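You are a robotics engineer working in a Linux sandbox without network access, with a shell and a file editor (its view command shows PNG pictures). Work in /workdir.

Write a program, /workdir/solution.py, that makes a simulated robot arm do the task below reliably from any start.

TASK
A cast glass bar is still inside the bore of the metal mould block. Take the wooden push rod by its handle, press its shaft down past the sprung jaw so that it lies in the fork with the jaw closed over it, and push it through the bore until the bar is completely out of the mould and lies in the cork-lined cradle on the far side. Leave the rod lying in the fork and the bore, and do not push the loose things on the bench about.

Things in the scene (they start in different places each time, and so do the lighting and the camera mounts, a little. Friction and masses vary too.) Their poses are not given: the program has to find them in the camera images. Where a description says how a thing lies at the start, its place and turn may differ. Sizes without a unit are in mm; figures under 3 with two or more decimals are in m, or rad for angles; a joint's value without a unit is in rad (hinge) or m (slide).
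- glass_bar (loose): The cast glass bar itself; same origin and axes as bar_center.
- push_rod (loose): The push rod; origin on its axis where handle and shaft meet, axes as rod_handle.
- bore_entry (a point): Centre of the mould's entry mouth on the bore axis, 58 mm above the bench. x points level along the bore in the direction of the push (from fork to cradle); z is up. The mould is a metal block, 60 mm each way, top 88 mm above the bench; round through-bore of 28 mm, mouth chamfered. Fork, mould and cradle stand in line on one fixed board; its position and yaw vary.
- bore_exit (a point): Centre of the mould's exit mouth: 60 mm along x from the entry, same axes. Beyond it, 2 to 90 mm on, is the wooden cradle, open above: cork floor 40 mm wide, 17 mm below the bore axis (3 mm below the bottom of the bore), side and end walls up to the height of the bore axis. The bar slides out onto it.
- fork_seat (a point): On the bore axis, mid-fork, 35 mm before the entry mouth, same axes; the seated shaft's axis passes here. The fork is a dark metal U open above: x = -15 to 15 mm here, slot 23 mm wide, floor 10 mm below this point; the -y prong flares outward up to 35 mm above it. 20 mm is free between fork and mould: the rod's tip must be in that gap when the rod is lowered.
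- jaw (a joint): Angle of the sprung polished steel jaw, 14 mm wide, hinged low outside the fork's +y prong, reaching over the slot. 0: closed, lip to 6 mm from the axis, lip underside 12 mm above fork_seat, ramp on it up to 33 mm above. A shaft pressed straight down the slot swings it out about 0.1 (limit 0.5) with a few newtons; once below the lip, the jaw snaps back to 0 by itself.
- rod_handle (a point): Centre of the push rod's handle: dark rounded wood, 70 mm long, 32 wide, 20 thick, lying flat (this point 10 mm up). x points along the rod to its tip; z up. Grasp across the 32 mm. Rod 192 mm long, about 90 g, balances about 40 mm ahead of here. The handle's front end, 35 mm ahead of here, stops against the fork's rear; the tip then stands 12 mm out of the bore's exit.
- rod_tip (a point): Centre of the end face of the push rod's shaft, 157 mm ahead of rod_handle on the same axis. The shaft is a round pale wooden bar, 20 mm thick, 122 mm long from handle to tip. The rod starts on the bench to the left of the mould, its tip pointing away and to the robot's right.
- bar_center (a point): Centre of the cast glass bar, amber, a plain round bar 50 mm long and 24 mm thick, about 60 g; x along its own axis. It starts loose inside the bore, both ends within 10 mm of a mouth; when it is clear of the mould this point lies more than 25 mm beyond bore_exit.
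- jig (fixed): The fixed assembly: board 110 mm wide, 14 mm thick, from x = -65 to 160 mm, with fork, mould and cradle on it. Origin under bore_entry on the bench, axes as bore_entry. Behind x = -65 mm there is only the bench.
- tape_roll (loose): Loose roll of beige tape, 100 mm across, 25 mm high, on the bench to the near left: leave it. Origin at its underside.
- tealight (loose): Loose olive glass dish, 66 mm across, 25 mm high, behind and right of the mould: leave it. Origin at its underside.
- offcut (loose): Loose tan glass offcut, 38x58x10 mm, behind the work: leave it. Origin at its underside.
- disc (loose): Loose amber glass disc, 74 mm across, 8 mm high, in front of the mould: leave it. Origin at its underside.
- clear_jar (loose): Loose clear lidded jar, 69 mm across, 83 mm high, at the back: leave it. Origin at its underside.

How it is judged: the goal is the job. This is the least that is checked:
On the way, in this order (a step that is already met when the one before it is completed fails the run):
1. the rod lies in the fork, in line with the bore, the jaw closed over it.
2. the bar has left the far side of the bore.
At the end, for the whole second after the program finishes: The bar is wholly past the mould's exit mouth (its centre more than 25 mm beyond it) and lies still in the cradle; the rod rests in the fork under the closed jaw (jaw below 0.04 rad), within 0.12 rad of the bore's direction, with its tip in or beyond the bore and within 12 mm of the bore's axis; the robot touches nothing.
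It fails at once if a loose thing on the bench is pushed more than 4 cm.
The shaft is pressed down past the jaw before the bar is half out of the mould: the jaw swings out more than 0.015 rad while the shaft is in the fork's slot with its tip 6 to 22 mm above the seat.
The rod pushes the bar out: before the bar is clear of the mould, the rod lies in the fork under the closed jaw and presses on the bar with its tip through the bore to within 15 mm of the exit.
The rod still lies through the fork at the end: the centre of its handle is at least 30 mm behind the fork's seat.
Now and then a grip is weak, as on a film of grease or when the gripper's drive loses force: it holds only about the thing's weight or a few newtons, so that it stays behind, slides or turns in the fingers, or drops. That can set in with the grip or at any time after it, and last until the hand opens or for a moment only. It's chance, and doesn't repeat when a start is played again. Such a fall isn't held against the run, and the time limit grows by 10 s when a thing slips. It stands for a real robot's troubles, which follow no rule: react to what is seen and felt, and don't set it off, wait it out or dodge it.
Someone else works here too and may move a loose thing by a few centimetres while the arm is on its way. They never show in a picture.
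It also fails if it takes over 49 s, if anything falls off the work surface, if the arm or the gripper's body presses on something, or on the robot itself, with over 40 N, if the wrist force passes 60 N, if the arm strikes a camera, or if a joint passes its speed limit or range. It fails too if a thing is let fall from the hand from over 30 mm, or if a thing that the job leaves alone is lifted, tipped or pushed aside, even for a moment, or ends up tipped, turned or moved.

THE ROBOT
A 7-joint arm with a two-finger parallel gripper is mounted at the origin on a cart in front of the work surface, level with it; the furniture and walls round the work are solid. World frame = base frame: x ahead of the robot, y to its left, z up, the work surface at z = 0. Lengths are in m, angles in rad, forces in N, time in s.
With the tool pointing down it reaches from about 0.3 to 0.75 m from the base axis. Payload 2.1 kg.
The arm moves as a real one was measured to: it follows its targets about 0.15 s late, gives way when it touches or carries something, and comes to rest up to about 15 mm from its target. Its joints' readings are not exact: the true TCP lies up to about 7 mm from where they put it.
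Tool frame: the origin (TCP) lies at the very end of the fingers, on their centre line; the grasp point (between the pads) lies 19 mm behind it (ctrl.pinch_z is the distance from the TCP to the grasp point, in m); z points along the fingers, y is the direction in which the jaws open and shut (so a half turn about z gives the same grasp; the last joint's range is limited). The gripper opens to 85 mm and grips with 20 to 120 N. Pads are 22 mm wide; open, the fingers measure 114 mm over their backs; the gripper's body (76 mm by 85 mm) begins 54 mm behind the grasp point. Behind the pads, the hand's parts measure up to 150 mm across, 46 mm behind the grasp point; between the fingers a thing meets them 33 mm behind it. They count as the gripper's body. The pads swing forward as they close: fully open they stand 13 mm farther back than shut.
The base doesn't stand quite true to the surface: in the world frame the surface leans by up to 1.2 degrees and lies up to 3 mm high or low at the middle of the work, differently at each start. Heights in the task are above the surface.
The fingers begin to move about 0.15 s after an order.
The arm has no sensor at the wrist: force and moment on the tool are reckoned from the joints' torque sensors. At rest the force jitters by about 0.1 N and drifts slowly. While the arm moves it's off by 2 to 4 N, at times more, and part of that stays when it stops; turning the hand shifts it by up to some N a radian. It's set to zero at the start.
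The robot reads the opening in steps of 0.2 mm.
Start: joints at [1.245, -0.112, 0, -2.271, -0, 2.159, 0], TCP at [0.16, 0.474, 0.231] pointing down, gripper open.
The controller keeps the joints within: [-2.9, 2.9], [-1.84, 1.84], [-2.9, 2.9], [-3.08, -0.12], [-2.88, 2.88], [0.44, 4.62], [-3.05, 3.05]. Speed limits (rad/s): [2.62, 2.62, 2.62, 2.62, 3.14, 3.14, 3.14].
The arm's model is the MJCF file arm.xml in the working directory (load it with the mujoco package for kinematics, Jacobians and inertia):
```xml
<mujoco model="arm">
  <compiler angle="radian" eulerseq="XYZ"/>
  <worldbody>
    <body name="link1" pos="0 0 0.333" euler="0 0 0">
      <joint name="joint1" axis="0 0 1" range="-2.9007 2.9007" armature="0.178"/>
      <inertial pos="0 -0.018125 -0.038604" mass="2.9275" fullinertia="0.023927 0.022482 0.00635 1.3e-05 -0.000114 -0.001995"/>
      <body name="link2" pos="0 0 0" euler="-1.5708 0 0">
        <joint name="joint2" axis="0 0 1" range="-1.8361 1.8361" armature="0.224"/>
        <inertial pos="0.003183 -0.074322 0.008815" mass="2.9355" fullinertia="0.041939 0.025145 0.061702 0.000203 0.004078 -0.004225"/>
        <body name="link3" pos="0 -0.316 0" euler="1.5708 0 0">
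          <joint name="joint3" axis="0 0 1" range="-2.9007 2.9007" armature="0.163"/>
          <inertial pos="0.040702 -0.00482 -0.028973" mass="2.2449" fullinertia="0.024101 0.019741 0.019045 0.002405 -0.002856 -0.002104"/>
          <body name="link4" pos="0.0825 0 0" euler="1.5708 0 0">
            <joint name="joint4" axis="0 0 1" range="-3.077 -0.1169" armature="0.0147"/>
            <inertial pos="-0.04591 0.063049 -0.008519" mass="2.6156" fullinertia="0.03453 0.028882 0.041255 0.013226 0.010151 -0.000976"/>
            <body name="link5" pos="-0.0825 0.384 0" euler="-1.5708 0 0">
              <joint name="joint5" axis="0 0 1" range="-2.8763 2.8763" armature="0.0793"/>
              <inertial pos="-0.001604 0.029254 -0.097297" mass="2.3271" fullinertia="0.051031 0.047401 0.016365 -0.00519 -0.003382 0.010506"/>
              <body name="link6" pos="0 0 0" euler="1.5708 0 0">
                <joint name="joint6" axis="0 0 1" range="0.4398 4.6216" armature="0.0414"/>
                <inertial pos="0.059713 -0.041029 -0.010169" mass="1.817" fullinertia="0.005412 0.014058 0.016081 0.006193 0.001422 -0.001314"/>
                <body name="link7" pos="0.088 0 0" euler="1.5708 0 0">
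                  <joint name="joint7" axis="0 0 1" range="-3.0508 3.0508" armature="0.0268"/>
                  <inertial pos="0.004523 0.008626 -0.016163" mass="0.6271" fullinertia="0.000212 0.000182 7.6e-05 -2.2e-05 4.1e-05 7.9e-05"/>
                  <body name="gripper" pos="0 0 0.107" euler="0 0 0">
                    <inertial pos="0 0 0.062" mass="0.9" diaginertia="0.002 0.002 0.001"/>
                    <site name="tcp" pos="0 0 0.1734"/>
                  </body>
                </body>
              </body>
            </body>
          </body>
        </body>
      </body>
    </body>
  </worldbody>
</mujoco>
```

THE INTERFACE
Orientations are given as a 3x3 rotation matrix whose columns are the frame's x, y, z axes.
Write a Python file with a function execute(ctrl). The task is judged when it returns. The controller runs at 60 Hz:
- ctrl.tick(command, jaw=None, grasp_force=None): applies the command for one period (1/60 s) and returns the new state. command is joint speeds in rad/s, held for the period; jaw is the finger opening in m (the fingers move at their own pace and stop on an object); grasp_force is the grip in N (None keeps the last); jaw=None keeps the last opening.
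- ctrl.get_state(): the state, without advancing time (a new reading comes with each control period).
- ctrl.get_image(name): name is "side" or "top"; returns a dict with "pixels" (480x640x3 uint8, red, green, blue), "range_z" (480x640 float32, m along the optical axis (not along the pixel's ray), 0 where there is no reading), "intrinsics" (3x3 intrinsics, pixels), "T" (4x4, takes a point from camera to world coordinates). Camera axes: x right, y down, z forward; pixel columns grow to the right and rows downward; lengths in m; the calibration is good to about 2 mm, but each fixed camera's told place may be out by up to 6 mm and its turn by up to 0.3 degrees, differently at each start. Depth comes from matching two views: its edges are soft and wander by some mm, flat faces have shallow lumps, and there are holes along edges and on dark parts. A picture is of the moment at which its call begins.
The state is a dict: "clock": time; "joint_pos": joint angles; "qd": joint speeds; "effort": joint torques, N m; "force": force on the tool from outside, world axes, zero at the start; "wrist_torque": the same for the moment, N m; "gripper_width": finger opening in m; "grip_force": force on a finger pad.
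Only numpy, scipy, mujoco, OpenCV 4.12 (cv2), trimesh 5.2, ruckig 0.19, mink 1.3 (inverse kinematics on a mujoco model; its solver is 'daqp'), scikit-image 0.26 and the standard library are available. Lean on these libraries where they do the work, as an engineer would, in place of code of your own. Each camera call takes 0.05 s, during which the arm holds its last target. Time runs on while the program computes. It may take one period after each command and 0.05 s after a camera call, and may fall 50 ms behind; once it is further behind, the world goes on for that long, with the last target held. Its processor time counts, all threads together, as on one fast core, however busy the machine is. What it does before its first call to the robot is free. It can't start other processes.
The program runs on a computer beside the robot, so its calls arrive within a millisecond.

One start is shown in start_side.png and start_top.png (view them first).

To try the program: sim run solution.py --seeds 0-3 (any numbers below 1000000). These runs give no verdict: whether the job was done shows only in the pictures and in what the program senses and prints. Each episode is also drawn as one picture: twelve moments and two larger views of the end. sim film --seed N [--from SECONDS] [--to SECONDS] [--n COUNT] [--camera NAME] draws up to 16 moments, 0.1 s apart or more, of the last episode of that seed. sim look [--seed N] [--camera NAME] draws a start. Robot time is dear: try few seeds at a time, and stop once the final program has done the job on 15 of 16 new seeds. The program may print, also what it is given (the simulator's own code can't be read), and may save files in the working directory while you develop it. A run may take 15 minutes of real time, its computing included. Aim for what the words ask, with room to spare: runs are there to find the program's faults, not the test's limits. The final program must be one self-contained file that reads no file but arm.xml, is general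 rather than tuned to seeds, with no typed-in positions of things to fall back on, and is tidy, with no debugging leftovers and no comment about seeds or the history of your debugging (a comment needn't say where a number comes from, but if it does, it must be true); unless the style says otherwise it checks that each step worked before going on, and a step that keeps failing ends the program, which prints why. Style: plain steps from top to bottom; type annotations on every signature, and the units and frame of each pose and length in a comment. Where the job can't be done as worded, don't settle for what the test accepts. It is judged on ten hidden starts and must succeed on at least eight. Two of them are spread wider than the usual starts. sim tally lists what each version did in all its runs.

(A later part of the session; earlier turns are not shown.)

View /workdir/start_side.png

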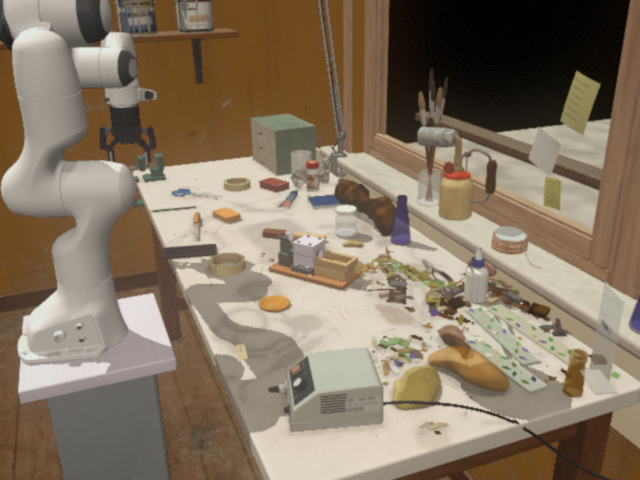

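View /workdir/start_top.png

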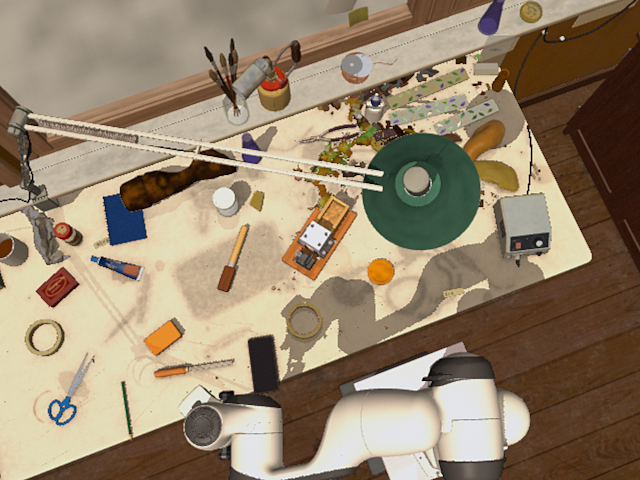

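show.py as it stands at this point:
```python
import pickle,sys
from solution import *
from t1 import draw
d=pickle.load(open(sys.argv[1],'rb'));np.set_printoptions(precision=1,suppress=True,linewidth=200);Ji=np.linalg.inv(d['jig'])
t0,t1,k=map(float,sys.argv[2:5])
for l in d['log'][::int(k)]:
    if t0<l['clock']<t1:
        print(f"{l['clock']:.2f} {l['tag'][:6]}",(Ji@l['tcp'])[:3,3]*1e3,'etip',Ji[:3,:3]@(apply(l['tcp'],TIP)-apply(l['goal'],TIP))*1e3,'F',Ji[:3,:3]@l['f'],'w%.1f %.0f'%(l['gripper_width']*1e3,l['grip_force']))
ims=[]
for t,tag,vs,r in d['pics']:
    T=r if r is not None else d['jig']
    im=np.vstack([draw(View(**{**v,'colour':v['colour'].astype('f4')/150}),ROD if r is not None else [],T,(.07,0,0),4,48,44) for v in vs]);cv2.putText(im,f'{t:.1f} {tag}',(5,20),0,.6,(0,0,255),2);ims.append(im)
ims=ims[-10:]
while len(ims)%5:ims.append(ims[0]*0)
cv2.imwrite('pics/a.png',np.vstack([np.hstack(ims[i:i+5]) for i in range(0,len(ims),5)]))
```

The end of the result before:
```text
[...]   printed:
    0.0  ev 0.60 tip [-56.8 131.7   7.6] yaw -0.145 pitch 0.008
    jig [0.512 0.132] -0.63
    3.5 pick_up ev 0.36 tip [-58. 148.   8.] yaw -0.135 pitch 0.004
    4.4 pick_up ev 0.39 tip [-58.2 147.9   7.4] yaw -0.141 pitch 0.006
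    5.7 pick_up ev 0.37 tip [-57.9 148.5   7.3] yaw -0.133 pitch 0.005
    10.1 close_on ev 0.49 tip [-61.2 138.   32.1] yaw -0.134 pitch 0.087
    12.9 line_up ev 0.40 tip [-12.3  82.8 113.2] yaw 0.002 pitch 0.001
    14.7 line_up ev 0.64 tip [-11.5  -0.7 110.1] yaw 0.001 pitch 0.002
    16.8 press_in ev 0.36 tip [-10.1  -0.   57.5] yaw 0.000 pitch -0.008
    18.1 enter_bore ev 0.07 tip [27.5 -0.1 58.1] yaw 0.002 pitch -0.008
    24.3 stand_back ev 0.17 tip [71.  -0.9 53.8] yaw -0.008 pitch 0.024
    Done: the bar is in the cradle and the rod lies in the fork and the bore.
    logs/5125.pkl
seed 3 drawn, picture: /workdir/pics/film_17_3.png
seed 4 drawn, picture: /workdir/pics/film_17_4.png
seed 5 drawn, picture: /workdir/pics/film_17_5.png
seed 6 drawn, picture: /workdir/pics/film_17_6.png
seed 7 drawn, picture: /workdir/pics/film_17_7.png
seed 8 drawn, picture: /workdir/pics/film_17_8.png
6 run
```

```bash
cd /workdir; cat > gf.py <<'E'
import pickle,glob,numpy as np
for f in sorted(glob.glob('logs/*')):
    L=pickle.load(open(f,'rb'))['log'];s=[l for l in L if l['tag'] not in('pick_up','let_go','stand_back') and l['gripper_width']<.04]
    print(f,[(round(l['clock'],2),round(l['grip_force']),round(l['gripper_width']*1e3,1)) for l in s if l['grip_force']<95][:16])
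    for tag in('press_in','enter_bore','push_home'):
        F=np.array([l['f'] for l in L if l['tag']==tag]);print('  ',tag,np.abs(F).max(0).round(1) if len(F) else '',end='')
    print()
E
python gf.py; python show.py logs/5125.pkl 8 10.2 4; cp pics/a.png pics/b.png;python show.py logs/6313.pkl 14.2 16.4 6
```

View /workdir/pics/a.png

View /workdir/pics/b.png

```text
logs/4523.pkl [(8.45, 0, 39.6), (8.47, 0, 37.0), (8.48, 0, 34.4), (8.5, 24, 32.0), (8.52, 83, 30.2)]
   press_in [2.8 2.5 2.5]   enter_bore [2.6 1.4 1.8]   push_home [3.3 9.7 2.1]
logs/4655.pkl [(7.44, 0, 39.6), (7.46, 0, 37.0), (7.47, 0, 34.4), (7.49, 4, 31.9), (7.51, 81, 30.2), (7.76, 54, 30.8), (7.78, 37, 31.3), (7.79, 20, 31.6), (7.81, 16, 31.7), (7.83, 13, 31.7), (7.84, 13, 31.7), (7.86, 12, 31.7), (7.88, 12, 31.7), (7.89, 12, 31.7), (7.91, 12, 31.7), (7.92, 11, 31.7)]
   press_in [1.9 2.7 3. ]   enter_bore [2.2 2.2 2.9]   push_home [3.  3.8 4.3]
logs/5125.pkl [(8.57, 0, 39.6), (8.58, 0, 37.0), (8.6, 0, 34.4), (8.62, 22, 32.0), (8.63, 84, 30.2), (8.88, 53, 31.0), (8.9, 37, 31.3), (8.92, 21, 31.6), (8.93, 20, 31.6), (8.95, 17, 31.7), (8.97, 16, 31.7), (8.98, 15, 31.7), (9.0, 15, 31.7), (9.02, 15, 31.7), (9.03, 15, 31.7), (9.05, 15, 31.7)]
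   press_in [2.4 2.2 3.2]   enter_bore [3.4 2.3 1.4]   push_home [8.5 4.2 2.2]
logs/5695.pkl [(8.19, 0, 39.6), (8.21, 0, 37.0), (8.22, 0, 34.4), (8.24, 17, 32.0), (8.26, 81, 30.2), (11.36, 54, 30.8), (11.38, 37, 31.3), (11.39, 18, 31.6), (11.41, 13, 31.7), (11.43, 52, 30.5)]
   press_in [1.9 3.6 1.8]   enter_bore [3.  2.1 2.1]   push_home [6.8 2.9 1.7]
logs/5780.pkl [(8.5, 0, 39.6), (8.52, 0, 37.0), (8.53, 0, 34.4), (8.55, 16, 32.0), (8.57, 81, 30.2), (8.8, 88, 30.0), (8.82, 46, 31.0), (8.83, 33, 31.3), (8.85, 30, 31.3), (8.87, 26, 31.4), (8.88, 26, 31.4), (8.9, 25, 31.4), (8.92, 25, 31.4), (8.93, 24, 31.4), (8.95, 24, 31.4), (8.97, 24, 31.4)]
   press_in [2.6 1.9 2.3]   enter_bore [2.2 2.1 3.4]   push_home [4.2 5.8 1.6]
logs/6313.pkl [(7.37, 0, 39.6), (7.38, 0, 37.0), (7.4, 0, 34.4), (7.42, 6, 31.9), (7.43, 81, 30.2)]
   press_in [1.7 1.9 1.9]   enter_bore [1.3 1.5 1.5]   push_home [3.8 6.7 2. ]
8.05 pick_u [-208.1  170.4    7.2] etip [ 0.5  2.1 -0.9] F [ 0.6  4.1 -5.7] w75.0 0
8.12 pick_u [-208.4  169.3    6.4] etip [ 0.2  1.  -1.7] F [ 0.4  2.1 -5.4] w75.0 0
8.18 close_ [-208.3  169.4    6.7] etip [ 0.3  1.1 -1.5] F [ 0.8  2.9 -5.2] w75.0 0
8.25 close_ [-208.3  169.6    7. ] etip [ 0.3  1.3 -1.1] F [ 0.7  3.2 -5.8] w75.0 0
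8.32 close_ [-208.3  169.7    7.1] etip [ 0.3  1.3 -1. ] F [ 0.5  3.5 -6.3] w75.0 0
8.38 close_ [-208.3  169.6    7.1] etip [ 0.3  1.2 -1. ] F [ 0.6  3.5 -6.4] w66.9 0
8.45 close_ [-208.4  169.3    7.2] etip [ 0.2  1.  -1. ] F [ 0.5  3.7 -6.1] w57.2 0
8.52 close_ [-208.4  169.2    7.4] etip [ 0.2  0.9 -0.8] F [ 0.   3.7 -6. ] w47.3 0
8.58 close_ [-208.4  169.2    7.8] etip [ 0.2  0.9 -0.4] F [ 0.3  3.3 -5.8] w37.0 0
8.65 close_ [-208.4  169.5    9. ] etip [0.2 1.2 0.8] F [ 0.4  3.1 -1.8] w29.7 109
8.72 close_ [-208.5  168.8    9.4] etip [0.1 0.5 1.2] F [ 0.5  4.6 -6.3] w29.7 108
8.78 close_ [-208.8  167.8    8.9] etip [-0.2 -0.5  0.6] F [-0.1 -0.2  0. ] w29.7 108
8.85 close_ [-208.8  167.6    8.8] etip [-0.2 -0.7  0.1] F [-0.2  0.3  0.9] w29.6 111
8.92 close_ [-208.8  167.6    8.8] etip [-0.2 -0.7 -1.8] F [-0.5  0.7  0.1] w31.6 21
8.98 close_ [-208.8  167.6    8.9] etip [-0.1 -0.6 -5.3] F [-0.4  0.8  0.1] w31.7 15
9.05 close_ [-208.6  168.4   10.3] etip [ 0.   0.2 -9. ] F [ 0.5  0.1 -1.9] w31.7 15
9.12 close_ [-208.4  169.6   15. ] etip [  0.2   1.5 -10.3] F [ 1.3 -0.2 -2. ] w31.7 15
9.18 close_ [-208.4  170.2   23. ] etip [ 0.3  2.2 -8.4] F [ 0.7 -0.2 -1.6] w29.4 113
9.25 close_ [-208.5  170.3   32.8] etip [ 0.2  2.3 -4.1] F [-0.1 -0.6 -1.4] w29.4 112
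9.32 close_ [-208.6  170.1   41.4] etip [0.2 2.2 0.4] F [-0.6  0.8  0.7] w29.4 112
9.38 close_ [-208.9  168.8   45.9] etip [-0.2  0.9  2.6] F [0.1 0.4 1.7] w29.4 112
9.45 close_ [-209.4  166.8   46. ] etip [-0.7 -1.1  1.9] F [-1.3 -0.1  0.5] w29.4 112
9.52 close_ [-209.8  164.9   44.6] etip [-1.1 -3.   0.4] F [-1.8 -0.3 -1.5] w29.4 112
9.58 close_ [-209.9  164.4   44.3] etip [-1.2 -3.4  0.1] F [-1.7  0.4 -2.4] w29.4 112
9.65 close_ [-209.9  164.6   44.4] etip [-1.2 -3.3  0.2] F [-1.3  0.6 -1.8] w29.4 112
9.72 close_ [-209.9  164.6   44.5] etip [-1.1 -3.3  0.2] F [-1.4  0.2 -1.7] w29.4 112
9.78 close_ [-209.8  164.7   44.5] etip [-1.1 -3.2  0.3] F [-1.   0.3 -1.7] w29.4 112
9.85 close_ [-209.8  165.    44.7] etip [-1.1 -2.9  0.5] F [-1.2  0.2 -1.4] w29.4 112
9.92 close_ [-209.7  165.3   44.9] etip [-1.  -2.6  0.7] F [-0.8  0.5 -1.5] w29.4 112
9.98 close_ [-209.7  165.6   45.1] etip [-1.  -2.3  0.9] F [-0.9  0.3 -1.4] w29.4 112
10.05 close_ [-209.7  165.7   45.2] etip [-0.9 -2.2  1. ] F [-1.3 -0.1 -1.5] w29.4 112
14.45 press_ [-158.1    0.   102.7] etip [-0.4 -1.   1.7] F [ 0.3 -0.2 -0.3] w29.4 110
14.55 press_ [-158.1   -0.1  101.9] etip [-0.4 -1.1  3.8] F [ 0.2 -0.3  0.1] w29.4 110
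14.65 press_ [-158.4   -1.    98.8] etip [-0.7 -2.1  3.5] F [-0.6 -1.  -1.4] w29.4 110
14.75 press_ [-158.1   -0.5   94.2] etip [-0.4 -1.6  1.9] F [ 0.2 -0.4 -0.8] w29.4 110
14.85 press_ [-157.8    0.3   90.5] etip [-0.1 -0.7  1.1] F [ 1.  -0.9  0. ] w29.4 110
14.95 press_ [-157.7    0.9   88.4] etip [ 0.  -0.2  2. ] F [ 1.3  0.1 -0.2] w29.4 110
15.05 press_ [-157.6    1.    86.2] etip [ 0.1 -0.   2.8] F [ 0.5 -0.3  0. ] w29.4 110
15.15 press_ [-157.5    1.1   83. ] etip [0.1 0.  2.5] F [ 0.3  0.4 -0. ] w29.4 110
15.25 press_ [-157.4    1.3   79.2] etip [0.3 0.2 1.6] F [-0.1 -0.5 -0.7] w29.4 110
15.35 press_ [-157.4    1.4   76.1] etip [0.3 0.3 1.5] F [ 0.6 -0.5  0.3] w29.4 110
15.45 press_ [-157.3    1.4   73.9] etip [0.4 0.4 2.3] F [-0.5 -1.3  0.6] w29.4 110
15.55 press_ [-157.3    1.3   71.4] etip [0.3 0.3 2.7] F [-0.8 -1.4  1.5] w29.4 110
15.65 press_ [-157.2    1.8   68.1] etip [0.5 0.8 2.5] F [ 0.  -1.3  0.7] w29.4 110
15.75 press_ [-157.4    1.1   64. ] etip [0.3 0.  1.2] F [-0.2 -1.4  0.2] w29.4 110
15.85 press_ [-157.3    1.2   61.1] etip [0.4 0.2 1.3] F [-2.3 -0.3 -0.2] w29.4 110
15.95 press_ [-157.3    1.2   58.9] etip [0.4 0.1 2. ] F [-1.7  0.   0.6] w29.4 110
16.05 press_ [-157.2    1.2   56.2] etip [0.4 0.1 2.4] F [-0.5 -0.2  0.7] w29.4 110
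16.15 press_ [-157.2    1.2   53. ] etip [0.5 0.1 0.2] F [-1.6  0.1  0.2] w29.4 110
16.25 press_ [-157.2    1.2   51.2] etip [ 0.5  0.2 -1.6] F [-1.6  0.1  0.2] w29.4 110
```

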